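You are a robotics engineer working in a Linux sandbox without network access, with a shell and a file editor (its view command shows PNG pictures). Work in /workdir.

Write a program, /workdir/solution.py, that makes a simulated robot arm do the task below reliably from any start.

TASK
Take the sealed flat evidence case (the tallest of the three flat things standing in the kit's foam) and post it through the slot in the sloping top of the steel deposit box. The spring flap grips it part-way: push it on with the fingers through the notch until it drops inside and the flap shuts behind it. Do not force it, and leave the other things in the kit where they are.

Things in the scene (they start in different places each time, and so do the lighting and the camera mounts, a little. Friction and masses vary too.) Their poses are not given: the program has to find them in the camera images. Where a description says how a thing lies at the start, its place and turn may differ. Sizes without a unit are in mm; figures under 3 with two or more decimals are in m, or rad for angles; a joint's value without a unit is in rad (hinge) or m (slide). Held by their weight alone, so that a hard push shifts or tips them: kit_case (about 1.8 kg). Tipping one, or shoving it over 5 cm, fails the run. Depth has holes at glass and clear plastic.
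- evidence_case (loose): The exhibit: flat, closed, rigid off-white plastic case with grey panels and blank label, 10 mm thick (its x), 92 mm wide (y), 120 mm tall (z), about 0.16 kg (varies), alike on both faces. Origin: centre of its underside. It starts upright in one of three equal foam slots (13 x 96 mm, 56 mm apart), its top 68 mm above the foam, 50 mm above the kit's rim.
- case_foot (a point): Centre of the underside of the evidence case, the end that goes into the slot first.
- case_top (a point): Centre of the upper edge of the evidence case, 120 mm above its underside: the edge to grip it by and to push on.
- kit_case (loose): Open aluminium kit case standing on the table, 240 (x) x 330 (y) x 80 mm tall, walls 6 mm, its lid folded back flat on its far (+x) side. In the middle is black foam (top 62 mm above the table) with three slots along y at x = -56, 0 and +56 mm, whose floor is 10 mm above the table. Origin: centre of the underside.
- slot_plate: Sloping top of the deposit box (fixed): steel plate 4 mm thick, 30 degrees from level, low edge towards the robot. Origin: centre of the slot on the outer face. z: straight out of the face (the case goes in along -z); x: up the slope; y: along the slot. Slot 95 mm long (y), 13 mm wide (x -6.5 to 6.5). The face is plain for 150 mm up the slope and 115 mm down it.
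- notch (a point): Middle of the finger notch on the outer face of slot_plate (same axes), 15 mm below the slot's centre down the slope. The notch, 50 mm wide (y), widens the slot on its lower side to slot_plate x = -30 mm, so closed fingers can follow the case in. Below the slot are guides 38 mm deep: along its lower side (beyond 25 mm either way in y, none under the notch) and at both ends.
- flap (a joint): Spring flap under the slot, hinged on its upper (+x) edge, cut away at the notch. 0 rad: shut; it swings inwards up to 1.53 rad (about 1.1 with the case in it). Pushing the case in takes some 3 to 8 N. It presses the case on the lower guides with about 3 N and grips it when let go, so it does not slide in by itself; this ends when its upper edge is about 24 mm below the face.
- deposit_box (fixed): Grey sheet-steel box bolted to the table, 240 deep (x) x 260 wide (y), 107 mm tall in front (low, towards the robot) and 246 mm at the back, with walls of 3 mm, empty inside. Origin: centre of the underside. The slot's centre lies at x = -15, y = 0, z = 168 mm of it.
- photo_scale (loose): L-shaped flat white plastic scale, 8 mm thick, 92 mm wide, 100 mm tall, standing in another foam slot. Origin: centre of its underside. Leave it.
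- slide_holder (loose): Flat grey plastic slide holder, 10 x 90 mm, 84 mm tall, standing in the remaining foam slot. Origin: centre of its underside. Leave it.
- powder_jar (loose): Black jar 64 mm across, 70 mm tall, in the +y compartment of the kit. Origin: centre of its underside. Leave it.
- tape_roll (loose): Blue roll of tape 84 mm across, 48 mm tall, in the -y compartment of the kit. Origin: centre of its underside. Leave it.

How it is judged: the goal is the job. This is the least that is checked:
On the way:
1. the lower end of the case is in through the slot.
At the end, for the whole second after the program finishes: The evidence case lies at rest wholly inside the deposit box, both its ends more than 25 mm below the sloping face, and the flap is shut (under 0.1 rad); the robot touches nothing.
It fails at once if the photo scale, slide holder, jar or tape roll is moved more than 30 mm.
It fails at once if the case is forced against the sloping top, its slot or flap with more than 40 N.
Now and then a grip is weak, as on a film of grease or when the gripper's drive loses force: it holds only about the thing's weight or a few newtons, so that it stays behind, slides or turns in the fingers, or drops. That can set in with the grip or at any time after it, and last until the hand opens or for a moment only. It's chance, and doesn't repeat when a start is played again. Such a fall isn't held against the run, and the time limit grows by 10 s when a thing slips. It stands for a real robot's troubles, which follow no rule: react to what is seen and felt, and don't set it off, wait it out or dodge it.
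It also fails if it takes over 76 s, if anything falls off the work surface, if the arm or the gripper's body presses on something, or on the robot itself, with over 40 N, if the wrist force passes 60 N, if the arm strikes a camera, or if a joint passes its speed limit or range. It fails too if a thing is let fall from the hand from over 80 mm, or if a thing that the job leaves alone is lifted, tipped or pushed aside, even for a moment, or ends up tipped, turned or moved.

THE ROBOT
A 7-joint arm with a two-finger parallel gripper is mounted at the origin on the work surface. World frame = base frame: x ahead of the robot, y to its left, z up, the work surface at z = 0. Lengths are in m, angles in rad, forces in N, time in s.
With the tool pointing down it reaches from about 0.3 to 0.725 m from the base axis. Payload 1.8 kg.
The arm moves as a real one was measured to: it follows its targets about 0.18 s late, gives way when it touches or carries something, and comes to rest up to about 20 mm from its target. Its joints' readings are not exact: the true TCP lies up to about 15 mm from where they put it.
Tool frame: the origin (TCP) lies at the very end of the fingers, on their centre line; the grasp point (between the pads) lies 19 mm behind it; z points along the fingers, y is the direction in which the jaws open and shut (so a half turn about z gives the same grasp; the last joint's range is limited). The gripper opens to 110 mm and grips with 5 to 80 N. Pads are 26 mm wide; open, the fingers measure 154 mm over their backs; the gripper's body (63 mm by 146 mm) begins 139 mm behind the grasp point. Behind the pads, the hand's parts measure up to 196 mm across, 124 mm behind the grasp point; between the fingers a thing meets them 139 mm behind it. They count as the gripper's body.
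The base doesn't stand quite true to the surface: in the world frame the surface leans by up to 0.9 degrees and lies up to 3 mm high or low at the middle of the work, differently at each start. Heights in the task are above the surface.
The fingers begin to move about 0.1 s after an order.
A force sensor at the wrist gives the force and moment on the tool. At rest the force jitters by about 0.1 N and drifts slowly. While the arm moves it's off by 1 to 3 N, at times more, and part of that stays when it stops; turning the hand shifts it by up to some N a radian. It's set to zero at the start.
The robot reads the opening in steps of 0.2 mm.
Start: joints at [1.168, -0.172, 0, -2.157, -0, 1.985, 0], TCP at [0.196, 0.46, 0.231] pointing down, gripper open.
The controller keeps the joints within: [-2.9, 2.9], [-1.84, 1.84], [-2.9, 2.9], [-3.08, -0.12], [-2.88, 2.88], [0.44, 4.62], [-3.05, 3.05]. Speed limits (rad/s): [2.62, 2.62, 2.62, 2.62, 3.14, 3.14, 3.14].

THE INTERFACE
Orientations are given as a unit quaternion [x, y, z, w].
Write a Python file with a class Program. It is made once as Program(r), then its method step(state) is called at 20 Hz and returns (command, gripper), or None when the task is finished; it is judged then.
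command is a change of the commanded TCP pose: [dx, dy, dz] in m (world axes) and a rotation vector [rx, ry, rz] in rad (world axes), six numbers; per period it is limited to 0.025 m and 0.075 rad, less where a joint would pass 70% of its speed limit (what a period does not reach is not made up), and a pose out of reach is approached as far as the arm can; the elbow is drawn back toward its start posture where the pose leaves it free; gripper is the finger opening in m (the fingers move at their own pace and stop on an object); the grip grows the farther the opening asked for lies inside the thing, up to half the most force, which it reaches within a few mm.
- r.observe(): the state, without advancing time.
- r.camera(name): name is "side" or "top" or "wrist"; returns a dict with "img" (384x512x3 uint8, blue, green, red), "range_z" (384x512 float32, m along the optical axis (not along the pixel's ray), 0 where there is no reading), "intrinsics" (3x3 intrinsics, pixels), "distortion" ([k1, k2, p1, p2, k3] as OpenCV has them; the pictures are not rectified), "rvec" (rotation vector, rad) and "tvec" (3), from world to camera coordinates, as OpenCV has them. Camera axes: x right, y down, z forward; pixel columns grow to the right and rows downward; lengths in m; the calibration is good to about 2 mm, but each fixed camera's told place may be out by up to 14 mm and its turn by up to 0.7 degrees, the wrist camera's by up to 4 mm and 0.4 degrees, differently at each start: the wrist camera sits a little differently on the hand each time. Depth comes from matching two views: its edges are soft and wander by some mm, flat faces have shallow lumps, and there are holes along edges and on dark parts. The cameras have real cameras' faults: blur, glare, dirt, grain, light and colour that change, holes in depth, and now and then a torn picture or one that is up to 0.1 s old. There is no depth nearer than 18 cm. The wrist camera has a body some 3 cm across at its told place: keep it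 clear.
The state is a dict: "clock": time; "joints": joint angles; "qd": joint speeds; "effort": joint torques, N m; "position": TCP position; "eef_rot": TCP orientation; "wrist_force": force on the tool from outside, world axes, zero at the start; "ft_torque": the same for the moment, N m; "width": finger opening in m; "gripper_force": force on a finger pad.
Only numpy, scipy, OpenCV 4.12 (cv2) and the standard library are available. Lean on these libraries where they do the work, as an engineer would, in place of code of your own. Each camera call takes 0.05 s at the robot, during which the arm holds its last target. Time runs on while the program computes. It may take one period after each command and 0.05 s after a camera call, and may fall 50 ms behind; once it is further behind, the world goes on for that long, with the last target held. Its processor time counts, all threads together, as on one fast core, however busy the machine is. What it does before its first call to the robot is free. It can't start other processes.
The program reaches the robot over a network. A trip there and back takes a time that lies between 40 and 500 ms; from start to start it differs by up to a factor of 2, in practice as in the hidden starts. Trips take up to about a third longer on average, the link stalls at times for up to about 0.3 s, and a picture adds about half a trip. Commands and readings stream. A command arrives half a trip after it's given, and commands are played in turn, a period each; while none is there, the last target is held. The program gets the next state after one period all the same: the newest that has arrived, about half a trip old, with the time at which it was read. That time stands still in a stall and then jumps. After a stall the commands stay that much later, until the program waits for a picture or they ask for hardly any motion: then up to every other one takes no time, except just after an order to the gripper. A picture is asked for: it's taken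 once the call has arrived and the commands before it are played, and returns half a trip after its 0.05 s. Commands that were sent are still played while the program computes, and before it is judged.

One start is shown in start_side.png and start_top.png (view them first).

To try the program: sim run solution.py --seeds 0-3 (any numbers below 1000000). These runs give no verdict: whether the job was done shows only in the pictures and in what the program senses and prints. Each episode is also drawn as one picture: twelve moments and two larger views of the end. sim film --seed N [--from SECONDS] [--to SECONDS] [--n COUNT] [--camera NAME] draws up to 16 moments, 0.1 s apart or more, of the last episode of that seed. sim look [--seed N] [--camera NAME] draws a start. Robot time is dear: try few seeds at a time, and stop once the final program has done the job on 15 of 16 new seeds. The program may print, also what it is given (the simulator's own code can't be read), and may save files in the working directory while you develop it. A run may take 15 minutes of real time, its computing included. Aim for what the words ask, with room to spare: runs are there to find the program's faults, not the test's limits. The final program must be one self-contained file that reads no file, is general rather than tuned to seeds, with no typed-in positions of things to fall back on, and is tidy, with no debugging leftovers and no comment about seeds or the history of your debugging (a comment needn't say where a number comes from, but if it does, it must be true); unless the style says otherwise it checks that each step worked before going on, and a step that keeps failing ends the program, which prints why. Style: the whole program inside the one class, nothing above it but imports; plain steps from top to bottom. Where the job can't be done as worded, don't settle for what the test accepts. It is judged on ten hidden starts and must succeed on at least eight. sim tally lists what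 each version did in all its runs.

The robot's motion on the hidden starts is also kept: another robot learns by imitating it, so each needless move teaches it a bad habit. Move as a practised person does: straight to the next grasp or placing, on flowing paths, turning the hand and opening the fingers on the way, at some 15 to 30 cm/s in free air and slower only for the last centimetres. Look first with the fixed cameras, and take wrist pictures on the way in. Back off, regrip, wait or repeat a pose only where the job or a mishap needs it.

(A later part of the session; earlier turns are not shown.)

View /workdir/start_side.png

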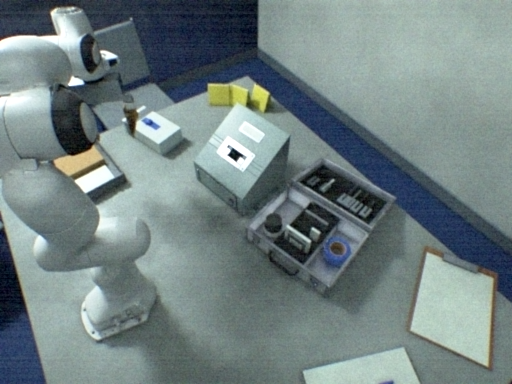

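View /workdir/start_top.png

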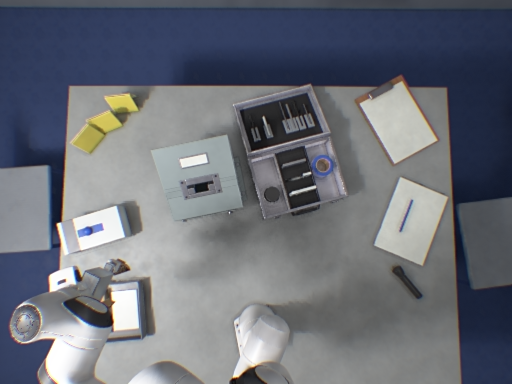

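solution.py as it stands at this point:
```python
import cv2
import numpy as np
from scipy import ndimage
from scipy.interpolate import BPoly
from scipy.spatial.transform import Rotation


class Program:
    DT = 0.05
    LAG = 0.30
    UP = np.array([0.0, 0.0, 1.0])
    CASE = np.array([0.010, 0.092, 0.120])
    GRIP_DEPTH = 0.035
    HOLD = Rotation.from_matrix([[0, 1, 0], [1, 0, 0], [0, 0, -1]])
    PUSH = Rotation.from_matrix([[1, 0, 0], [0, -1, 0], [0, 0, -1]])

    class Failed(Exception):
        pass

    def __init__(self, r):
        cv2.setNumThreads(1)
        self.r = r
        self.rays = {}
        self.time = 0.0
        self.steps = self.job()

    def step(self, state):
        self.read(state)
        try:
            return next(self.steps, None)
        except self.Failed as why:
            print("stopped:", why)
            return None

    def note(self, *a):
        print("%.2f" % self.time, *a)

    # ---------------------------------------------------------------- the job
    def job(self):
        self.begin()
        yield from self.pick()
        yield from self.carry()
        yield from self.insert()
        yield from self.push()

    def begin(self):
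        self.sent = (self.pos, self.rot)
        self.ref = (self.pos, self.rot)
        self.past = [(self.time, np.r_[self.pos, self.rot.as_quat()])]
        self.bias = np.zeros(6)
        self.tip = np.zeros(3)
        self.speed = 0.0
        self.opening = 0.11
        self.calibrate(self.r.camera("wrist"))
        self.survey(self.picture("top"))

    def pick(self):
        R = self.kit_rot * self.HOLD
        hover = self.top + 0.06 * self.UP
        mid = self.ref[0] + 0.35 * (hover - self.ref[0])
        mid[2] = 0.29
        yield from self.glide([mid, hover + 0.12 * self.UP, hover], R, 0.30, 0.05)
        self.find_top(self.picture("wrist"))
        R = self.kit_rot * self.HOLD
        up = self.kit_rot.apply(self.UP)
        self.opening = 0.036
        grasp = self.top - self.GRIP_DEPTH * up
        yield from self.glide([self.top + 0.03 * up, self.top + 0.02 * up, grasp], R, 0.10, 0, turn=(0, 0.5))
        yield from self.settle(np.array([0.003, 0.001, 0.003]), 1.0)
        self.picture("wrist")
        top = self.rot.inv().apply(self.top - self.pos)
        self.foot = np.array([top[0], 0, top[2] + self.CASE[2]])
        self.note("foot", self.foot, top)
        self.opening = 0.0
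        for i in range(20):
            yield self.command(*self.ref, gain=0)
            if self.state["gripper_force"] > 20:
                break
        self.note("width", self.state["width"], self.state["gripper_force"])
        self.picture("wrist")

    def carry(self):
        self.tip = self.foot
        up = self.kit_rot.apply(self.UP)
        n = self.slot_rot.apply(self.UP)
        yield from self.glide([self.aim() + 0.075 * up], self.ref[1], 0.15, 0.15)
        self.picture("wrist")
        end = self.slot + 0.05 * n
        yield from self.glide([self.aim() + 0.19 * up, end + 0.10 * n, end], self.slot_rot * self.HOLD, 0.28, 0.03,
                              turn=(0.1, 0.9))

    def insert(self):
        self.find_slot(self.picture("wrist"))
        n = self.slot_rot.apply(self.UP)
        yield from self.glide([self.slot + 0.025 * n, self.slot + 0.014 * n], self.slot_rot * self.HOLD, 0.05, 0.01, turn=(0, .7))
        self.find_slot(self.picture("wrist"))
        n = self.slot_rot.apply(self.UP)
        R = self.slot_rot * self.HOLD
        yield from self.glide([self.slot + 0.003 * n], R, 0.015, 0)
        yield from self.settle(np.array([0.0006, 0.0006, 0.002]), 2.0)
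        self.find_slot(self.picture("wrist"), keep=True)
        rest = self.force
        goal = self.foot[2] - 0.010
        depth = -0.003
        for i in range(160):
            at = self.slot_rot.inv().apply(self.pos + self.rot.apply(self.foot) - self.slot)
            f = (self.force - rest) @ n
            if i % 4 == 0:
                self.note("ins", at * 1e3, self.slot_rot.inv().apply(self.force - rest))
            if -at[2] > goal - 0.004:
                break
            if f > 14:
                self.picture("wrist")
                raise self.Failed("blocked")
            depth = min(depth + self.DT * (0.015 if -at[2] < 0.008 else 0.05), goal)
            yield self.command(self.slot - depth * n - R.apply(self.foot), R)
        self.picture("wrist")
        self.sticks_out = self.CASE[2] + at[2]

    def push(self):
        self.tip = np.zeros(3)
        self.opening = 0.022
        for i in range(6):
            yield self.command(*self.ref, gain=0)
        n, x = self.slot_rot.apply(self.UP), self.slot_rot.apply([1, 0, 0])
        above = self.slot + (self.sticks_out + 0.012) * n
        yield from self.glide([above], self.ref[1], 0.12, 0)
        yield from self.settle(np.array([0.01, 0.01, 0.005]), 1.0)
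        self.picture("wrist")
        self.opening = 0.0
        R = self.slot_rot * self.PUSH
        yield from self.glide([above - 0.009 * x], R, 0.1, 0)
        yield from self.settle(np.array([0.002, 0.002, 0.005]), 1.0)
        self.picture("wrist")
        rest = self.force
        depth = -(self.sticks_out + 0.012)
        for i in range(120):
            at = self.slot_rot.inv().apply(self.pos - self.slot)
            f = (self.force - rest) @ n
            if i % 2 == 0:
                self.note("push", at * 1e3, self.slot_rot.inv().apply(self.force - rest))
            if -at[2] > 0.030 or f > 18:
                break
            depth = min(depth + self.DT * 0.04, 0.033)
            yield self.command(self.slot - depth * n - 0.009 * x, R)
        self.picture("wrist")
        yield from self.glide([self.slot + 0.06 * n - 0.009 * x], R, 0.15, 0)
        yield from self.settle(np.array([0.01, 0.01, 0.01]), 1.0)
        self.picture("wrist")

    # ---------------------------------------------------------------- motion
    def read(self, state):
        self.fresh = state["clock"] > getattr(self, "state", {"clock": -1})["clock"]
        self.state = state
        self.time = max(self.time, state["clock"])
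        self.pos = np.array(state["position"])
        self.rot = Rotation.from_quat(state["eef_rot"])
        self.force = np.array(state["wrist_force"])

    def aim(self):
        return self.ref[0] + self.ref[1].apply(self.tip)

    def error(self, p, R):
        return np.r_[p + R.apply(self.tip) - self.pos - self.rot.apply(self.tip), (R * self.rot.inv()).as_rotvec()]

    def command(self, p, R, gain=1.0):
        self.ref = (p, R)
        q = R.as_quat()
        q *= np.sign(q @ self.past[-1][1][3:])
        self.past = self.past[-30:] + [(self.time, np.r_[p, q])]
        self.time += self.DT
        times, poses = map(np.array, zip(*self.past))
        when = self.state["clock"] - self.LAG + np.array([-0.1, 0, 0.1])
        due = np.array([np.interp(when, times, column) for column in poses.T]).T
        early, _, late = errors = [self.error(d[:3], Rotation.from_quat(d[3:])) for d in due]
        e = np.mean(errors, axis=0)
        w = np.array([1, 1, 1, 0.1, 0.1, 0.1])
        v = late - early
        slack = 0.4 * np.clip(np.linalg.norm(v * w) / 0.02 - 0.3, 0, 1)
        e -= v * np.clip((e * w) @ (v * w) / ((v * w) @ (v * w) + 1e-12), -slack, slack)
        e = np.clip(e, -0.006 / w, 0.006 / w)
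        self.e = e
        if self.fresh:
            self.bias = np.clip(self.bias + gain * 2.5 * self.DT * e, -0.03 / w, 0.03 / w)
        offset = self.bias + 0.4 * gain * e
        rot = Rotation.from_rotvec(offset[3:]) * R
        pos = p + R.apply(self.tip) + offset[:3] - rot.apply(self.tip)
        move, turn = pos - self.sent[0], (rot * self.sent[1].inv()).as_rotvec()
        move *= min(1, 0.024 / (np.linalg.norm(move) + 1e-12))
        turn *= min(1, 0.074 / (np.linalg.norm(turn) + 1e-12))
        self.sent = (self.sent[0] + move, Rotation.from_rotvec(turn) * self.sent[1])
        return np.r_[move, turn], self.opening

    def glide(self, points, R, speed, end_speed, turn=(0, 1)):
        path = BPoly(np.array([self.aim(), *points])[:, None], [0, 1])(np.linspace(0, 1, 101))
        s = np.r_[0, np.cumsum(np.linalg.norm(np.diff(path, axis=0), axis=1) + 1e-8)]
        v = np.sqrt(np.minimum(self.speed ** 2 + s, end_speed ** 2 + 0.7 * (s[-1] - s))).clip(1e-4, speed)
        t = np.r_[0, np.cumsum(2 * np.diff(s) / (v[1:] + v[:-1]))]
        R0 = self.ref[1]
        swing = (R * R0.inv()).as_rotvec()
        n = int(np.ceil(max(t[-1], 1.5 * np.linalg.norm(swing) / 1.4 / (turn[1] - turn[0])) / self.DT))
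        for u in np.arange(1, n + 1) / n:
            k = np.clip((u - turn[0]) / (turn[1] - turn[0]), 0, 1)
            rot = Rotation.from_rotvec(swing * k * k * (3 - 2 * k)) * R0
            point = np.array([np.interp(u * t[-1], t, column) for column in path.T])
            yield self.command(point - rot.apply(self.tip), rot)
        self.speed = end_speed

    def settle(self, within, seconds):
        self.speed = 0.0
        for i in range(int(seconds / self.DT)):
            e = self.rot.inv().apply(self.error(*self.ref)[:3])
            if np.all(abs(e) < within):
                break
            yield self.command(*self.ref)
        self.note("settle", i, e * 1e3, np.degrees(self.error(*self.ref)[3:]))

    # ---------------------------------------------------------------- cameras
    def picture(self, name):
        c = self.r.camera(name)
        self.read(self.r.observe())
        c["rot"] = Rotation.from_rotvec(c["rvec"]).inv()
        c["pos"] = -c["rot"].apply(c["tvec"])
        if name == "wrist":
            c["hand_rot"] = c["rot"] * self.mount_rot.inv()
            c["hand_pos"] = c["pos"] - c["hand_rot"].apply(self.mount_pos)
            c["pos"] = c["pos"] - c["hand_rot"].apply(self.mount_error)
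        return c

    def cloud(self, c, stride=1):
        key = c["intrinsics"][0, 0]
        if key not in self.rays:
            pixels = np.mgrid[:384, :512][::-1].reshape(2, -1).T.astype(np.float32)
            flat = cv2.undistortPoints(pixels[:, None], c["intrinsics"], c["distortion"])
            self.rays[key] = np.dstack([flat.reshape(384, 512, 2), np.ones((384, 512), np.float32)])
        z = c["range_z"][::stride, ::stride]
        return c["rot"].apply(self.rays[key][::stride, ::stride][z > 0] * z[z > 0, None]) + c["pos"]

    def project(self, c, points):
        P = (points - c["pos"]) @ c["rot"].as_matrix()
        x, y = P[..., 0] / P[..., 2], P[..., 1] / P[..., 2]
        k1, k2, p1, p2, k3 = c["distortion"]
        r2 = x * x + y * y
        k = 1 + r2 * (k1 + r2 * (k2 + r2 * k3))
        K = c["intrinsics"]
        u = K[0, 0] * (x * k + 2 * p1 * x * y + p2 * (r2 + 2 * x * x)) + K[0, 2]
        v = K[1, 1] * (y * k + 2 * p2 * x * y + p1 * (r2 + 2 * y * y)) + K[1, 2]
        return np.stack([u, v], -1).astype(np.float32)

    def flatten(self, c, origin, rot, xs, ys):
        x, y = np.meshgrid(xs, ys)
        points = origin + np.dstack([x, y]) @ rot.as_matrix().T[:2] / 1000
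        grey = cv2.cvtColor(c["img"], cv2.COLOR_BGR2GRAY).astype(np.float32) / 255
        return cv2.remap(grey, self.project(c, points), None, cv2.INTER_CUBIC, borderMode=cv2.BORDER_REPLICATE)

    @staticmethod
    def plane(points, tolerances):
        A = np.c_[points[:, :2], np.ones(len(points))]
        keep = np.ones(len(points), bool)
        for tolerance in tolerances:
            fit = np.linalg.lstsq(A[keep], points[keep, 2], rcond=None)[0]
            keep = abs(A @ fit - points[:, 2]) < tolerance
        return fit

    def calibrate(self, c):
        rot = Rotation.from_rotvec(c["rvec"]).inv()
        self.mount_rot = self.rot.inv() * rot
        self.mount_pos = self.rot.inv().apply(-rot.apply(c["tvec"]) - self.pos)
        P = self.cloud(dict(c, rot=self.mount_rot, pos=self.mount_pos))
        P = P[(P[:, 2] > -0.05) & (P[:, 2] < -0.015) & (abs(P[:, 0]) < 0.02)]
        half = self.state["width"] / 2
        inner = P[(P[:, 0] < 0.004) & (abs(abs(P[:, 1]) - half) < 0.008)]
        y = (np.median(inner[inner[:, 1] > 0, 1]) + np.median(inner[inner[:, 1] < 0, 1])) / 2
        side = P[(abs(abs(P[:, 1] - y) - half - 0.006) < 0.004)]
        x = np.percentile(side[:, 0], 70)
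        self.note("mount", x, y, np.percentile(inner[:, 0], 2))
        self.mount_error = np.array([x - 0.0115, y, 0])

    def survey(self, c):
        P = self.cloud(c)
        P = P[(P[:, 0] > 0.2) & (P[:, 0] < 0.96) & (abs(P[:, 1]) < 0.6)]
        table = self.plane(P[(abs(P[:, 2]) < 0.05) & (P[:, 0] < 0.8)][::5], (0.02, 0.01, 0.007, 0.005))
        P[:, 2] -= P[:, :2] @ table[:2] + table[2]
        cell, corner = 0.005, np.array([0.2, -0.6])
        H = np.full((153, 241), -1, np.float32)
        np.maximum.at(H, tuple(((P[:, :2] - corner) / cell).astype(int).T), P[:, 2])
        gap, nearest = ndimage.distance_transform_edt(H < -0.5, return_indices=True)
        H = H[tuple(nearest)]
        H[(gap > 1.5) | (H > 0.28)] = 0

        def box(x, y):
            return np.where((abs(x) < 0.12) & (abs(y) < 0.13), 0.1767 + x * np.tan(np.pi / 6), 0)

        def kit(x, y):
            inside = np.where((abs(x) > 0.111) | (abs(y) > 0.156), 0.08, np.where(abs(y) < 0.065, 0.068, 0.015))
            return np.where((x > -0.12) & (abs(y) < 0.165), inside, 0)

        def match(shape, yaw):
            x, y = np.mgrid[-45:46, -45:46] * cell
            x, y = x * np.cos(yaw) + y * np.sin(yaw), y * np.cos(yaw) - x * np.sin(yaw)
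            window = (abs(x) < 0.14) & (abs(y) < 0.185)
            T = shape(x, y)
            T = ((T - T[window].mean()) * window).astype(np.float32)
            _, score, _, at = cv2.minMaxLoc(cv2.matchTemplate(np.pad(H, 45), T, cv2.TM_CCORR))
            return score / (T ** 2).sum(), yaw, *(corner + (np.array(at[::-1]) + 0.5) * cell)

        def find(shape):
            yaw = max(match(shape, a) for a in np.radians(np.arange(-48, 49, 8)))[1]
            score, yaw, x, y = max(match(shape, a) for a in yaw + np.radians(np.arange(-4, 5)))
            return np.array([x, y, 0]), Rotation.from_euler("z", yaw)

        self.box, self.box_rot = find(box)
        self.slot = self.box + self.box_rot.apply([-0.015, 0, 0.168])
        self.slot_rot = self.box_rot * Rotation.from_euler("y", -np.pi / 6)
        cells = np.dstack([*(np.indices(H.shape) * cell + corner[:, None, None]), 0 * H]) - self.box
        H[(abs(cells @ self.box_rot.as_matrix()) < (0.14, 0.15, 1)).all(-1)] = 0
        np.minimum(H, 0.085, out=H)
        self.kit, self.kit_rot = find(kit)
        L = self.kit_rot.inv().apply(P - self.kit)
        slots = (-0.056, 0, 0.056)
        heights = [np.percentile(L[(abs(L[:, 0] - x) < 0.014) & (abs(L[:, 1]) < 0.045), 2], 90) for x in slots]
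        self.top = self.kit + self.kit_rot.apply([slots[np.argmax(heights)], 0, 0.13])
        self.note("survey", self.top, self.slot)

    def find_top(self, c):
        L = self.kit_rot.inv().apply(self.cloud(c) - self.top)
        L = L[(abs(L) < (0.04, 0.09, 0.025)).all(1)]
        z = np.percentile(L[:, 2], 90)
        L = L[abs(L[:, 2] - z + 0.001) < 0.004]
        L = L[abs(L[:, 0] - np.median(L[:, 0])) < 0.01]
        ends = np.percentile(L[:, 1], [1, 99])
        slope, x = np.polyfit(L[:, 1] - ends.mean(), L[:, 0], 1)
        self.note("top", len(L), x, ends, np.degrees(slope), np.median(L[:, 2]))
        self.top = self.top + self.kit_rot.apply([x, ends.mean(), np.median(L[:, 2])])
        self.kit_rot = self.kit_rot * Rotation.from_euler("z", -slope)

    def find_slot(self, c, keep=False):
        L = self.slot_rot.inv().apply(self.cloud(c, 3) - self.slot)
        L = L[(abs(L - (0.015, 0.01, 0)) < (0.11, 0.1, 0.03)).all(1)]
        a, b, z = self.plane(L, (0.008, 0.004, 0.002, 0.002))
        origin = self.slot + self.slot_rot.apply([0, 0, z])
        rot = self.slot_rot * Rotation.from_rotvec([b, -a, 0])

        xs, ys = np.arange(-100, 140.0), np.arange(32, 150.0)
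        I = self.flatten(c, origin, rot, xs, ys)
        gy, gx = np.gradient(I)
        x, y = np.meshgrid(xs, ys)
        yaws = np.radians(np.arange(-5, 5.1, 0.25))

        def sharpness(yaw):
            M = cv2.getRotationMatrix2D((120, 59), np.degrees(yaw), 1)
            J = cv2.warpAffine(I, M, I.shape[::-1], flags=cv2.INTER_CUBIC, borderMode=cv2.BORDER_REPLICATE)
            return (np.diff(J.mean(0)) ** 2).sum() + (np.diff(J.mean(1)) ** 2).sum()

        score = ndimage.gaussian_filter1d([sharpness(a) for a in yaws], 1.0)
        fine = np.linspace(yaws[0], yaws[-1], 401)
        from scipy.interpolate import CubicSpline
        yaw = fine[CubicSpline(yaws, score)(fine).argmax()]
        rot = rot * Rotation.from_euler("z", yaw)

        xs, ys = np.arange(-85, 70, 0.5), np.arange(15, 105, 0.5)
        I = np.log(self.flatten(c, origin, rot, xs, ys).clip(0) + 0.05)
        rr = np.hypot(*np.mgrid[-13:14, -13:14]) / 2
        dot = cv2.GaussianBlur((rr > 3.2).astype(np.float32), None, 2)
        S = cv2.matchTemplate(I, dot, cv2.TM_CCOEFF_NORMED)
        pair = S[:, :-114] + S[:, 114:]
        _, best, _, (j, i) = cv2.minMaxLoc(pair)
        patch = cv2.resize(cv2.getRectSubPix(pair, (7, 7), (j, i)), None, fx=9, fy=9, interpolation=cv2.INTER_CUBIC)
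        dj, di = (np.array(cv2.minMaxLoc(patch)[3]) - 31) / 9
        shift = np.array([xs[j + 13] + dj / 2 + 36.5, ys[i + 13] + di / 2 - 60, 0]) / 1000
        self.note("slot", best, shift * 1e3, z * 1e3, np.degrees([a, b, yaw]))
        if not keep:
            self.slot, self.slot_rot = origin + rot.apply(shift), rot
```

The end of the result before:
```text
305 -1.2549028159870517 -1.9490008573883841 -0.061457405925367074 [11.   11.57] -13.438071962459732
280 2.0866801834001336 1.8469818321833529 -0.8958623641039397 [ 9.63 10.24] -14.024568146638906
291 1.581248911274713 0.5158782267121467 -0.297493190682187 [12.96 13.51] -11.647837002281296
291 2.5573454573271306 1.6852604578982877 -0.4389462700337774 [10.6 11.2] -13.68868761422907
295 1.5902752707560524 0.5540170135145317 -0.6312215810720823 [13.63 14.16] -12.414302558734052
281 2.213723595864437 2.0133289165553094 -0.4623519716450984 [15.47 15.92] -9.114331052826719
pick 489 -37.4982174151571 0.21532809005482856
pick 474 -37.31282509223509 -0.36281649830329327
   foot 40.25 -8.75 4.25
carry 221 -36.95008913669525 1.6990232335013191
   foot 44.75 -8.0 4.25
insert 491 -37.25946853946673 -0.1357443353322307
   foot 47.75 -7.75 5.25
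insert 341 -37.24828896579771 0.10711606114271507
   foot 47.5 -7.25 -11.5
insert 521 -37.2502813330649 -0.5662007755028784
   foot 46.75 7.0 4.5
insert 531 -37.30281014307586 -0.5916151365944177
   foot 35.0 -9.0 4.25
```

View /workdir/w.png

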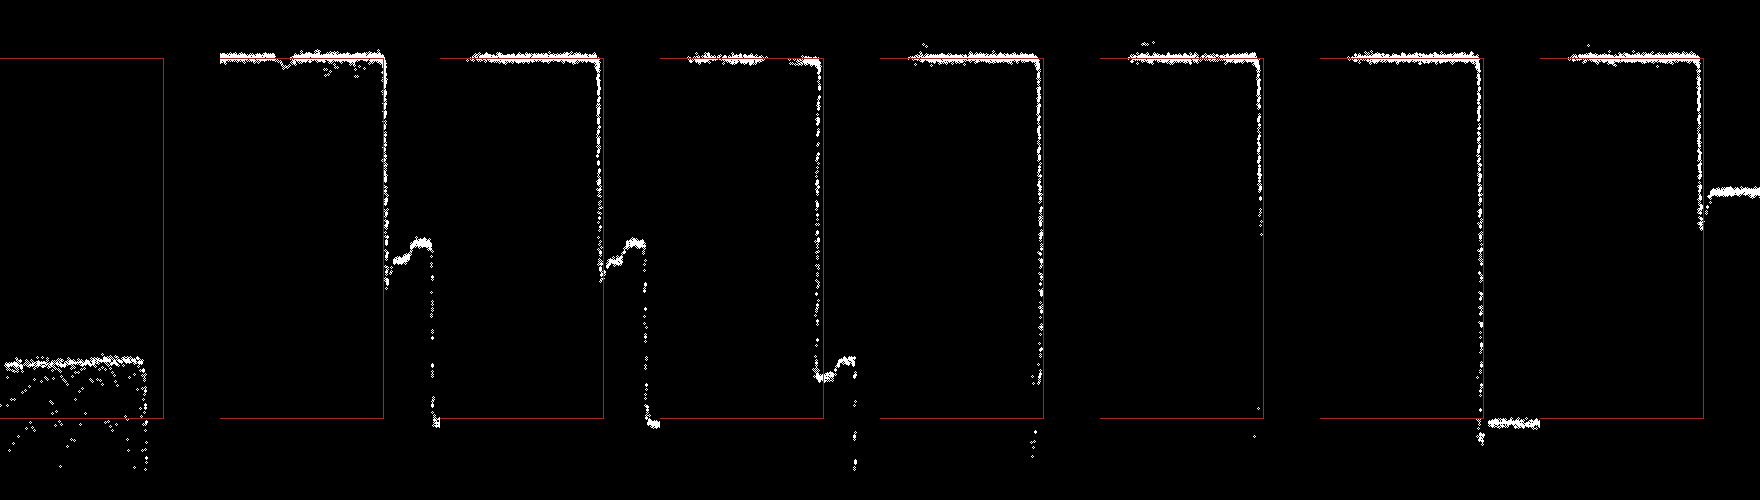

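```bash
cd /workdir; python3 - <<'E'
s=open('solution.py').read()
a=s.index("    # ---------------------------------------------------------------- the job");b=s.index("    # ---------------------------------------------------------------- cameras")
new='''    # ---------------------------------------------------------------- the job
    def job(self):
        self.begin()
        yield from self.reach()
        for _ in range(4):
            yield from self.grasp()
            if (yield from self.draw()):
                break
        else:
            raise self.Failed("the case does not come out of the foam with the fingers")
        yield from self.carry()
        yield from self.insert()
        yield from self.let_go()
        yield from self.push()

    def begin(self):
        self.sent = self.ref = (self.pos, self.rot)
        self.past = [(self.time, np.r_[self.pos, self.rot.as_quat()])]
        self.posture = np.array(self.state["joints"])
        self.sliding = np.zeros(7)
        self.effort = np.zeros(7)
        self.bias = np.zeros(6)
        self.tip = np.zeros(3)
        self.load = 0.0
        self.speed = 0.0
        self.opening = 0.11
        self.calibrate(self.r.camera("wrist"))
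        self.survey(self.picture("top"))

    def reach(self):
        hover = self.top + 0.06 * self.UP
        mid = self.aim() + 0.35 * (hover - self.aim())
        mid[2] = 0.29
        yield from self.glide([mid, hover + 0.11 * self.UP, hover], self.kit_rot * self.HOLD, 0.30, 0.02, turn=(0, 0.85))
        self.find_top(self.picture("wrist"))
        self.opening = 0.036
        points = [self.top + h * self.UP for h in (0.03, 0.02, -self.GRIP_DEPTH)]
        yield from self.glide(points, self.kit_rot * self.HOLD, 0.12, 0, turn=(0, 0.5))

    def grasp(self):
        yield from self.settle((0.004, 0.0012, 0.004), 1.0)
        yield from self.grip()

    def grip(self):
        self.opening = 0.0
        for _ in range(20):
            yield self.command(*self.ref, gain=0)
            if self.state["width"] < 0.0105:
                break
        self.note("width", self.state["width"], self.state["gripper_force"])
        self.find_held(self.picture("wrist"))

    def draw(self):
        self.load = self.WEIGHT
        start, gripped = self.aim(), self.foot
        yield from self.glide([start + 0.045 * self.UP], self.ref[1], 0.15, 0.10)
        seen = self.find_held(self.picture("wrist"))
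        if seen and self.holding() and self.foot[2] < gripped[2] + 0.004:
            return True
        self.note("slipped in the foam")
        self.speed = 0
        self.opening, self.load = 0.036, 0.0
        yield from self.wait(0.3)
        yield from self.glide([start], self.ref[1], 0.10, 0)
        return False

    def carry(self):
        self.tip = self.foot
        n = self.slot_rot.apply(self.UP)
        yield from self.glide([self.aim() + 0.025 * self.UP], self.ref[1], 0.18, 0.18)
        end = self.slot + 0.05 * n
        yield from self.glide([self.aim() + 0.20 * self.UP, end + 0.10 * n, end], self.posting(), 0.28, 0.02,
                              turn=(0.1, 0.85))
        if not self.holding():
            self.picture("top")
            self.picture("side")
            raise self.Failed("dropped")

    def posting(self):
        return self.slot_rot * self.HOLD * self.lean.inv()

    def holding(self):
        return self.state["width"] > 0.005

    def at_slot(self, x, y, z):
        return self.slot + self.slot_rot.apply([x, y, z])

    def look_at_slot(self):
        c = self.picture("wrist")
        self.find_slot(c)
        self.find_held(c)
        self.tip = self.foot

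    def insert(self):
        self.look_at_slot()
        yield from self.glide([self.at_slot(0, 0, 0.025), self.at_slot(0, 0, 0.012)], self.posting(), 0.07, 0.01, turn=(0, 0.7))
        for x, y in (0, 0), (0, 0), (-0.001, 0), (0.001, 0), (0, 0.0012), (0, -0.0012):
            self.look_at_slot()
            yield from self.glide([self.at_slot(x, y, 0.003)], self.posting(), 0.02, 0.01)
            yield from self.settle((0.0007, 0.0007, 0.004), 2.0)
            if (yield from self.press(x, y, self.posting(), 0.012 - self.foot[2])):
                return
            self.note("blocked")
            self.picture("wrist")
            yield from self.glide([self.at_slot(x, y, 0.010)], self.posting(), 0.05, 0)
            yield from self.settle((0.002, 0.002, 0.003), 1.5)
        raise self.Failed("the case does not go into the slot")

    def press(self, x, y, R, goal, slow=(-0.008, 0.004)):
        rest, n = self.force, self.slot_rot.apply(self.UP)
        z, bias = (self.aim() - self.slot) @ n, self.bias @ np.r_[n, 0, 0, 0]
        self.speed, heavy = 0.0, 0
        for i in range(160):
            at = self.slot_rot.inv().apply(self.pos + self.rot.apply(self.tip) - self.slot)
            if i % 4 == 0:
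                self.note("press", at * 1e3, self.slot_rot.inv().apply(self.force - rest))
            if at[2] < goal + 0.004:
                return True
            heavy = heavy + 1 if (self.force - rest) @ n > 14 else 0
            if heavy > 2:
                break
            z = max(z - self.DT * (0.02 if slow[0] < at[2] < slow[1] else 0.07), goal, at[2] - 0.03)
            yield self.command(self.at_slot(x, y, z) - R.apply(self.tip), R)
        self.rebase()
        return False

    def rebase(self):
        n = self.slot_rot.apply(self.UP)
        self.ref = (self.ref[0] + n * ((self.pos - self.ref[0]) @ n), self.ref[1])
        self.past = [(self.time, np.r_[self.ref[0], self.ref[1].as_quat()])]
        self.bias[:3] -= n * (self.bias[:3] @ n)

    def let_go(self):
        n = self.slot_rot.apply(self.UP)
        for _ in range(3):
            foot = self.foot
            kept = self.find_held(self.picture("wrist")) and self.foot[2] > foot[2] - 0.008
            expected = (self.pos + self.rot.apply(foot) - self.slot) @ n + self.CASE[2]
            self.tip, self.load = np.zeros(3), 0.0
            self.opening = 0.024 if kept else 0.015
            yield from self.wait(0.2)
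            height = expected + 0.014 if kept else 0.085
            yield from self.glide([self.at_slot(0, 0, height)], self.slot_rot * self.HOLD, 0.12, 0)
            yield from self.settle((0.01, 0.01, 0.008), 1.0)
            c = self.picture("wrist")
            self.find_slot(c)
            self.height = self.find_posted(c)
            if self.height is None or self.height < 0.07:
                break
            self.note("slipped at the slot")
            yield from self.glide([self.at_slot(-0.001, 0, self.height - self.GRIP_DEPTH)], self.ref[1], 0.1, 0)
            yield from self.grasp()
            self.tip = self.foot
            yield from self.press(0, 0, self.posting(), 0.012 - self.foot[2])
        else:
            raise self.Failed("the case keeps sliding in the fingers")
        for _ in range(4):
            if self.height is None or self.height > expected - 0.008:
                break
            expected = self.height
            yield from self.wait(0.3)
            self.height = self.find_posted(self.picture("wrist"))

    def push(self):
        R, x = self.slot_rot * self.PUSH, -0.011
        for depth in 0.030, 0.034, 0.038, None:
            if self.height is None:
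                return self.note("done")
            if depth is None:
                raise self.Failed("the case stays in the slot")
            if (self.aim() - self.slot) @ self.slot_rot.apply(self.UP) < self.height + 0.008:
                yield from self.glide([self.at_slot(0, 0, self.height + 0.014)], self.ref[1], 0.12, 0)
            self.opening = 0.0
            yield from self.glide([self.at_slot(x, 0, max(self.height, 0) + 0.014)], R, 0.1, 0)
            yield from self.settle((0.003, 0.003, 0.01), 1.0)
            yield from self.press(x, 0, R, -depth - 0.004, slow=(-0.1, -0.018))
            yield from self.glide([self.at_slot(x, 0, 0.05)], R, 0.12, 0)
            yield from self.settle((0.02, 0.02, 0.015), 1.0)
            self.height = self.find_posted(self.picture("wrist"))

    # ---------------------------------------------------------------- motion
    def read(self, state):
        self.fresh = state["clock"] > getattr(self, "state", {"clock": -1})["clock"]
        self.state = state
        self.time = max(self.time, state["clock"])
        self.pos = np.array(state["position"])
        self.rot = Rotation.from_quat(state["eef_rot"])
        self.force = np.array(state["wrist_force"])

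    def aim(self):
        return self.ref[0] + self.ref[1].apply(self.tip)

    def error(self, p, R):
        return np.r_[p + R.apply(self.tip) - self.pos - self.rot.apply(self.tip), (R * self.rot.inv()).as_rotvec()]

    def lead(self, twist):
        """How far the target must lead the TCP to overcome joint friction and the load."""
        q, T, axes, origins = self.state["joints"], np.eye(4), [], []
        for (a, d, twist_sin), c, s in zip(self.LINKS, np.cos(q), np.sin(q)):
            ca, sa = 1 - abs(twist_sin), twist_sin
            T = T @ [[c, -s, 0, a], [s * ca, c * ca, -sa, -d * sa], [s * sa, c * sa, ca, d * ca], [0, 0, 0, 1]]
            axes.append(T[:3, 2])
            origins.append(T[:3, 3])
        J, flange = (np.c_[np.cross(axes, p - origins), axes].T for p in (self.pos, T[:3] @ [0, 0, 0.107, 1]))
        elbow = 0.28 * self.DT * (self.posture - q)
        dq = elbow + np.linalg.pinv(J) @ (twist - J @ elbow)
        self.sliding = np.clip(self.sliding + dq / 0.0015, -1, 1)
        self.effort += 0.5 * (0.9 * self.FRICTION * self.sliding + self.load * J[2] - self.effort)
        stiffness = np.diag(self.JOINT_STIFFNESS) + flange.T * self.HAND_STIFFNESS @ flange
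        return J @ np.linalg.solve(stiffness, self.effort)

    def command(self, p, R, gain=1.0):
        lead = self.lead(np.r_[p - self.ref[0], (R * self.ref[1].inv()).as_rotvec()])
        self.ref = (p, R)
        q = R.as_quat()
        q *= np.sign(q @ self.past[-1][1][3:])
        self.past = self.past[-30:] + [(self.time, np.r_[p, q])]
        self.time += self.DT
        times, poses = map(np.array, zip(*self.past))
        when = self.state["clock"] - self.LAG + np.array([-0.1, 0, 0.1])
        due = np.array([np.interp(when, times, column) for column in poses.T]).T
        early, _, late = errors = [self.error(d[:3], Rotation.from_quat(d[3:])) for d in due]
        e = np.mean(errors, axis=0)
        w = np.array([1, 1, 1, 0.1, 0.1, 0.1])
        v = late - early
        slack = 0.4 * np.clip(np.linalg.norm(v * w) / 0.02 - 0.3, 0, 1)
        e -= v * np.clip((e * w) @ (v * w) / ((v * w) @ (v * w) + 1e-12), -slack, slack)
        e = np.clip(e, -0.006 / w, 0.006 / w)
        self.e = e
        if self.fresh:
            calm = 1 / (1 + (np.linalg.norm(v * w) / 0.025) ** 2)
            self.bias = np.clip(self.bias + gain * calm * 2.2 * self.DT * e, -0.025 / w, 0.025 / w)
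        offset = self.bias + 0.4 * e
        rot = Rotation.from_rotvec(offset[3:]) * R
        pos = p + R.apply(self.tip) + offset[:3] - rot.apply(self.tip) + lead[:3]
        rot = Rotation.from_rotvec(lead[3:]) * rot
        move, turn = pos - self.sent[0], (rot * self.sent[1].inv()).as_rotvec()
        move *= min(1, 0.024 / (np.linalg.norm(move) + 1e-12))
        turn *= min(1, 0.074 / (np.linalg.norm(turn) + 1e-12))
        self.sent = (self.sent[0] + move, Rotation.from_rotvec(turn) * self.sent[1])
        return np.r_[move, turn], self.opening

'''
g=s[s.index("    def glide("):b]
g+='''    def wait(self, seconds):
        for _ in range(round(seconds / self.DT)):
            yield self.command(*self.ref, gain=0)

'''
s=s[:a]+new+g+s[b:]
s=s.replace("    GRIP_DEPTH = 0.035\n","""    GRIP_DEPTH = 0.031
    WEIGHT = 1.6
    LINKS = ((0, 0.333, 0), (0, 0, -1), (0, 0.316, 1), (0.0825, 0, 1), (-0.0825, 0.384, -1), (0, 0, 1), (0.088, 0, 1))
    FRICTION = np.array([0.69, 1.0, 0.66, 0.91, 0.69, 0.79, 0.44])
    JOINT_STIFFNESS = np.array([30, 26, 35, 32, 25, 19, 7.3])
    HAND_STIFFNESS = np.array([250, 250, 250, 18.6, 18.6, 18.6])
""")
a=s.index("        inner = P[");b=s.index("    def survey")
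s=s[:a]+'''        y = np.median(P[(abs(P[:, 0]) < 0.005) & (abs(P[:, 1] + half) < 0.008), 1]) + half
        x = np.percentile(P[abs(abs(P[:, 1] - y) - half - 0.006) < 0.004, 0], 70) - 0.013
        self.note("mount", x, y)
        self.mount_error = np.array([x, y, 0])

'''+s[b:]
s=s.replace("def find_slot(self, c, keep=False)","def find_slot(self, c)").replace("        if not keep:\n            self.slot,","        self.slot,")
s+='''
    def find_held(self, c):
        L = c["hand_rot"].inv().apply(self.cloud(c) - c["hand_pos"])
        L = L[(abs(L[:, 1]) < 0.0035) & (L[:, 0] > 0.012) & (L[:, 0] < 0.08) & (L[:, 2] < 0.1)][:, ::2]
        top = L[L[:, 1] < 0.003]
        if len(top) < 40:
            self.note("held: no top", len(top))
            return False
        line = np.array([0, np.median(top[:, 1])])
        for tolerance in 0.006, 0.003, 0.0015:
            on = top[abs(np.polyval(line, top[:, 0]) - top[:, 1]) < tolerance]
            if len(on) < 30 or np.ptp(np.percentile(on[:, 0], [5, 95])) < 0.008:
                self.note("held: no line", len(on))
                return False
            line = np.polyfit(*on.T, 1)
        x = np.percentile(on[:, 0], 98)
        corner, angle = np.array([x, np.polyval(line, x)]), -np.arctan(line[0])
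        for tolerance in 0.004, 0.002, 0.001:
            across, along = np.array([[np.cos(angle), -np.sin(angle)], [np.sin(angle), np.cos(angle)]])
            u, v = (L - corner) @ across, (L - corner) @ along
            side = (abs(u) < tolerance) & (v > 0.005) & (v < 0.11)
            if side.sum() < 20 or np.ptp(v[side]) < 0.03:
                break
            slope, shift = np.polyfit(v[side], u[side], 1)
            corner, angle = corner + shift * across, angle + slope
        self.lean = Rotation.from_euler("y", angle)
        self.foot = np.insert(corner, 1, 0) + self.lean.apply([-self.CASE[1] / 2, 0, self.CASE[2]])
        self.note("held", self.foot * 1e3, np.degrees(angle), len(on), side.sum())
        return True

    def find_posted(self, c):
        L = self.slot_rot.inv().apply(self.cloud(c) - self.slot)
        L = L[(abs(L[:, 0] + 0.001) < 0.008) & (abs(L[:, 1]) < 0.045) & (L[:, 2] > -0.04) & (L[:, 2] < 0.13)]
        T = c["hand_rot"].inv().apply(self.slot + self.slot_rot.apply(L) - c["hand_pos"])
        L = L[(T[:, 2] > 0.004) | (T[:, 0] > 0.018)]
        on = L[(L[:, 2] > 0.004) | ((abs(L[:, 0] + 0.001) < 0.0035) & (abs(L[:, 1]) < 0.02))]
        ends = L[(abs(L[:, 0]) < 0.004) & (abs(L[:, 1]) > 0.029)]
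        self.note("posted", len(on), np.percentile(on[:, 2], [10, 50, 90]) * 1e3 if len(on) else None,
                  len(ends), np.percentile(ends[:, 2], [10, 50, 90]) * 1e3 if len(ends) else None)
        return np.percentile(on[:, 2], 70) if len(on) > 40 else None
'''
open('solution.py','w').write(s)
E
cat solution.py wrap.txt > dev.py; sim run dev.py --seeds 1-3
```

```text
seed 1: ran (14.97 s, 0.07 s of it while the program computed)
  peaks (forces smoothed over 0.04 s; joint_speed as a share of its limit): {'wrist_N': 4.53, 'joint_speed': 0.28}
  printed:
    0.00 mount -0.0015398772479316616 -0.0010707524587981396
    0.30 survey [ 0.5167 -0.1324  0.13  ] [0.5175 0.2685 0.168 ]
    3.59 top 1025 0.012819584071331663 [-0.0691  0.0191] -0.6969199813180632 0.004891551687382729
    4.81 settle 3 [-3.6503 -0.4473 -1.5125] [ 0.1967 -0.4616 -0.2139]
    5.11 width 0.009548 5.848321169614792
    5.28 held [ 2.5954  0.     84.2057] -0.9470669880827393 835 125
    5.95 held [ 1.5838  0.     84.3207] -1.6240593654638935 834 126
    8.65 slot 1.9029481410980225 [  5.7222 -21.0556   0.    ] 6.26951663856402 [0.245  0.3195 2.55  ]
    8.65 held [ 2.4372  0.     84.1399] -1.1319772602986917 808 121
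    9.52 slot 1.8748884201049805 [-1.6667  0.1667  0.    ] -0.4131672870821853 [-0.0985  0.035   0.    ]
    9.52 held [ 2.3989  0.     84.0667] -1.0381701401785104 827 135
    10.38 settle 7 [0.6745 0.1436 1.0237] [ 0.1129 -0.0758  0.0314]
    10.38 press [-0.1419 -0.691   4.0129] [0. 0. 0.]
    10.58 press [-1.8678  0.5014  2.9602] [-0.2044  0.6266  0.345 ]
    10.78 press [ 1.2927 -0.1908  0.2172] [-0.7283  0.3774  0.435 ]
    10.98 press [ 2.3792  0.4238 -6.2966] [-0.5904 -0.5813  4.5912]
    11.18 press [ 2.2807  0.6014 -7.5733] [-0.8944 -0.6898  4.8831]
    11.38 press [ 2.1384  0.8173 -9.0849] [-0.8848 -0.1525  5.756 ]
    11.58 press [ -0.4558   1.6123 -15.5878] [-1.4064 -0.0478  4.5165]
    11.78 press [ -1.0692   2.6648 -30.2793] [-0.0601  0.2667  1.7553]
    11.98 press [ -1.799    1.6112 -47.4636] [ 1.7341 -0.6809  1.1179]
    12.18 press [ -2.2059   0.2437 -61.3355] [-0.6472  0.717   1.8803]
    12.52 held [ 3.3226  0.     84.5021] -0.5119968234441884 820 113
    13.47 settle 1 [ 1.9936 -2.4401 -6.643 ] [-0.0156  0.1673  0.0835]
    13.63 slot 1.8601644039154053 [-0.8333  0.7222  0.    ] -0.40103468872339115 [-0.0695  0.0453  0.075 ]
    13.63 posted 0 None 186 [-5.7142 -4.7153 -3.8805]
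    13.63 done
    file 50039
seed 2: ran (32.58 s, 0.07 s of it while the program computed)
  peaks (forces smoothed over 0.04 s; joint_speed as a share of its limit): {'wrist_N': 27.89, 'joint_speed': 0.39}
  printed:
    0.00 mount -0.002737157006227538 0.0020397818031821016
    0.35 survey [0.4975 0.2125 0.13  ] [ 0.5678 -0.2144  0.168 ]
    2.73 top 1151 -0.00369130152154949 [-0.0539  0.0348] -1.23781731723637 0.004400390224084754
    4.18 settle 9 [ 2.2167  0.8792 -2.5835] [ 0.0628 -0.0918  0.1099]
    4.48 width 0.008029 40.04309222102165
    4.62 held [ 2.1588  0.     86.4855] 0.8695415064352249 691 222
    5.28 held [ 2.2583  0.     86.5919] 0.8818189417135922 684 272
    7.92 slot 1.9514877796173096 [-12.1111  -8.1667   0.    ] 10.61491498535309 [ 0.8782 -0.6027  0.25  ]
    7.92 held [ 1.9375  0.     86.3471] 0.7074796873138768 696 265
    8.67 slot 1.946897268295288 [-0.7778  1.1667  0.    ] 0.04983802425863127 [-0.0088  0.0626 -0.025 ]
    8.67 held [ 1.7728  0.     86.2789] 0.6201417699446616 689 266
    11.18 settle 39 [-0.5627  3.7869  0.2081] [-0.2353 -0.5943 -0.0474]
    11.18 press [-3.6604  0.6099  3.3648] [0. 0. 0.]
    11.38 press [-3.1811  0.8893  3.7885] [-0.0282 -0.2839  0.1139]
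    11.58 press [ 6.5631 -1.1689  0.8345] [0.4435 0.0575 0.2045]
    11.78 press [11.9708 -1.8524 -0.616 ] [-2.9106  0.8187 13.4732]
    11.93 blocked
    12.95 settle 9 [0.293  1.9033 2.5559] [-0.1169 -0.4208  0.1366]
    13.09 slot 1.962065577507019 [-0.0556  0.      0.    ] 0.37977487104135077 [-0.0624 -0.0509  0.1   ]
    13.09 held [ 1.9831  0.     86.258 ] 0.7922778950530612 688 265
    14.69 settle 24 [ 0.2829 -0.3905 -0.0854] [0.1463 0.3428 0.0441]
    14.69 press [ 0.391  -0.2842  2.9214] [0. 0. 0.]
    14.89 press [-0.9593 -0.2159  2.6538] [-0.448   0.0844  0.1311]
    15.09 press [-3.6708  1.1135 -0.1886] [-1.6258 -0.2509  3.7002]
    15.29 press [-3.9387  0.8751 -0.6817] [-0.9396 -0.2833  6.9224]
    15.49 press [-3.7415  1.0003 -0.8256] [-1.2115 -0.151  11.1984]
    15.69 press [-2.3458  1.0152 -1.0226] [-3.1259  0.4022 18.1304]
    15.69 blocked
    16.64 settle 9 [-0.5907  1.9462  1.8618] [-0.1309 -0.356  -0.1606]
    16.79 slot 1.955380916595459 [ 0.1111 -0.2222  0.    ] 0.08561716647056475 [-0.0016 -0.0253 -0.025 ]
    16.79 held [ 1.799   0.     86.2195] 0.6082639915175807 684 265
    18.84 settle 33 [ 0.0073 -0.6814 -0.2695] [0.0904 0.3207 0.0296]
    18.84 press [-0.3171 -0.0106  2.7345] [0. 0. 0.]
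    19.04 press [-0.2886 -0.0089  2.7219] [-0.1005  0.2273  0.0929]
    19.24 press [-0.6616  0.083   2.3616] [ 0.1563 -0.2415  0.4185]
    19.44 press [-3.4945  0.2952 -0.7154] [-0.6835 -0.3474  5.4428]
    19.64 press [-3.5212  0.4518 -0.8029] [-0.9025 -0.7583  8.6285]
    19.84 press [-3.0428  0.5092 -0.9485] [-1.6795 -0.5717 13.3803]
    19.99 blocked
    21.16 settle 11 [-1.4156  1.4816  1.3048] [-0.1936 -0.1779 -0.2363]
    21.30 slot 1.9508841037750244 [-0.2778  0.1667  0.    ] 0.009564899930216364 [-0.0139  0.0115 -0.05  ]
    21.30 held [ 1.5628  0.     86.1707] 0.5595712978596374 698 269
    23.70 settle 39 [0.2382 1.9367 1.6051] [ 0.1107  0.0875 -0.0287]
    23.70 press [-0.8756 -0.1934  4.6301] [0. 0. 0.]
    23.90 press [-1.1415 -0.1124  4.3242] [0.135  0.1443 0.659 ]
    24.10 press [-1.2087 -1.0467 -5.8258] [-0.3542 -0.4545  3.5613]
    24.30 press [ -1.758   -1.4826 -17.7071] [-0.7711 -0.2102  2.8426]
    24.50 press [ -1.5826  -0.3197 -26.5079] [-0.752  -0.7218  1.4639]
    24.70 press [ -1.2456   2.0648 -40.0259] [-2.7908 -1.0921  0.0103]
    24.90 press [ -1.3879   2.4199 -55.3246] [-1.8653  0.8304  0.1813]
    25.10 press [ -1.6564   1.7096 -68.1453] [-3.1254  0.2237  0.4297]
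    25.46 held [ 2.4665  0.     86.4455] 0.9435086367772026 696 160
    26.41 settle 2 [-3.312  -6.3411 -7.5829] [-0.7926  0.1562 -0.1008]
    26.69 slot 1.9286789894104004 [-0.2778  0.5556  0.    ] 5.20096119075847e-06 [ 0.0087 -0.0701  0.075 ]
    26.69 posted 1120 [36.6628 38.2963 39.2125] 245 [36.6027 38.2626 39.0507]
    28.40 settle 0 [-2.3513 -1.8926 -2.6344] [ 4.7715 -0.9788 -7.3386]
    28.40 press [-8.3793 -1.5298 50.09  ] [0. 0. 0.]
    28.60 press [-8.9556 -1.8726 49.8319] [-0.5132  0.4083 -0.8127]
    28.80 press [-10.3021  -2.5996  46.8383] [0.1339 0.531  0.0061]
    29.00 press [-12.1998  -4.0798  33.9963] [0.1084 0.191  0.2568]
    29.20 press [-12.0536  -2.0132  17.4313] [-0.7441 -0.6796  0.873 ]
    29.40 press [-11.7131   0.1077   1.0926] [-0.3783 -0.3538  0.1591]
    29.60 press [-11.5599   0.5471 -13.0022] [-0.7143 -0.5671 -0.0948]
    29.80 press [-11.6374   0.6447 -26.4201] [-0.9391 -0.2616 -0.3867]
    30.90 settle 0 [ -5.6136   1.4388 -13.6896] [-0.4055  0.4151 -0.5965]
    31.26 posted 15 [-27.9564 -23.5289  38.5312] 356 [-5.4971 -4.6506 -3.752 ]
    31.26 done
    file 9091
seed 3: ran (20.52 s, 0.05 s of it while the program computed)
  peaks (forces smoothed over 0.04 s; joint_speed as a share of its limit): {'wrist_N': 4.63, 'joint_speed': 0.4}
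  printed:
    0.00 mount 0.0004525144646150142 0.0016101092139092568
    0.29 survey [ 0.5025 -0.3132  0.13  ] [0.4877 0.2051 0.168 ]
    4.08 top 1129 -0.0011408731683657527 [-0.0434  0.0444] -0.48628919757751005 0.0031884731382001716
    5.27 settle 4 [-2.1323  0.8858 -0.8363] [-0.2234  0.0101 -0.1424]
    5.58 width 0.008246 39.86955575144668
    5.72 held [-4.1528  0.     84.5023] -1.0953115178821544 710 122
    6.41 held [-4.6497  0.     84.0735] -1.4593410701800908 706 140
    9.49 slot 1.6913371086120605 [-4.2222  5.3889  0.    ] 10.15289361693935 [ 1.5309  0.2385 -1.475 ]
    9.49 held [-4.8631  0.     84.2096] -1.408510962819952 700 134
    10.21 slot 1.9570789337158203 [2.3333 1.3333 0.    ] 0.04483595401469032 [-0.0089  0.0115  2.525 ]
    10.21 held [-5.0595  0.     83.8988] -1.6712516921357132 694 124
    11.02 settle 6 [-0.299  -0.6576  1.1973] [-0.0545  0.05    0.0931]
    11.02 press [0.6573 0.2626 4.206 ] [0. 0. 0.]
    11.22 press [-1.7923  0.0937  1.676 ] [-0.1127  0.2619  0.2705]
    11.42 press [-0.6128  0.9183 -1.0218] [-0.2186  0.119   0.1403]
    11.62 press [ 1.0544  0.8404 -4.9953] [-0.2155  0.2149  0.0933]
    11.82 press [ 1.6504  1.0539 -6.9661] [-1.781  -0.5501  4.3533]
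    12.02 press [ 1.7904  1.1648 -8.7837] [-1.4844 -0.4646  5.0982]
    12.22 press [ -0.5095   1.7385 -14.2342] [-2.4267 -0.1705  5.1385]
    12.42 press [ -1.5939   2.8992 -26.3396] [-0.1915  0.6179  1.4323]
    12.62 press [ -2.1375   1.8286 -43.0894] [-0.447   0.166   1.3852]
    12.82 press [ -2.5964   0.6478 -61.2113] [-1.2752  2.3175  1.9064]
    13.14 held [-3.0979  0.     84.6933] -0.4673677500361236 710 115
    14.10 settle 2 [-1.1003 -4.7301 -4.7321] [0.0388 0.472  0.033 ]
    14.27 slot 1.9608358144760132 [-1.3889  1.1111  0.    ] -0.6184015709697007 [-0.1274  0.0113 -0.15  ]
    14.27 posted 1215 [34.5408 38.8903 39.9998] 307 [21.0011 38.6543 40.0025]
    15.98 settle 0 [ 1.3515  1.1065 -1.1369] [  6.1853  -0.9411 -12.042 ]
    15.98 press [-12.5732   0.7778  52.2251] [0. 0. 0.]
    16.18 press [-12.913   -0.2016  52.0002] [-0.7671  1.1226  0.9213]
    16.38 press [-12.4605  -1.5354  52.433 ] [-0.8259  0.882   1.8349]
    16.58 press [-9.8841 -4.2718 44.8062] [0.0702 1.062  1.9281]
    16.78 press [-10.1768  -7.5299  26.6873] [-0.3869  1.064   0.7382]
    16.98 press [-12.7657  -8.9817  10.3084] [-0.616   1.3296  1.4124]
    17.18 press [-11.6598  -5.3755  -1.9472] [-0.9419  2.0607  0.1043]
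    17.38 press [-11.8482  -1.0721 -16.3977] [-0.3815  0.4526  0.7082]
    17.58 press [ -8.4594   3.3433 -28.9974] [-0.9548  1.6244  1.714 ]
    18.83 settle 4 [-1.4914  1.0345 -8.661 ] [0.7903 0.8434 0.1904]
    19.18 posted 8 [-34.9456  30.3467  41.6362] 296 [-5.9789 -4.8374 -3.7896]
    19.18 done
    file 24640
seed 1 drawn, picture: /workdir/pics/film_13_1.png
seed 2 drawn, picture: /workdir/pics/film_13_2.png
seed 3 drawn, picture: /workdir/pics/film_13_3.png
3 run
```

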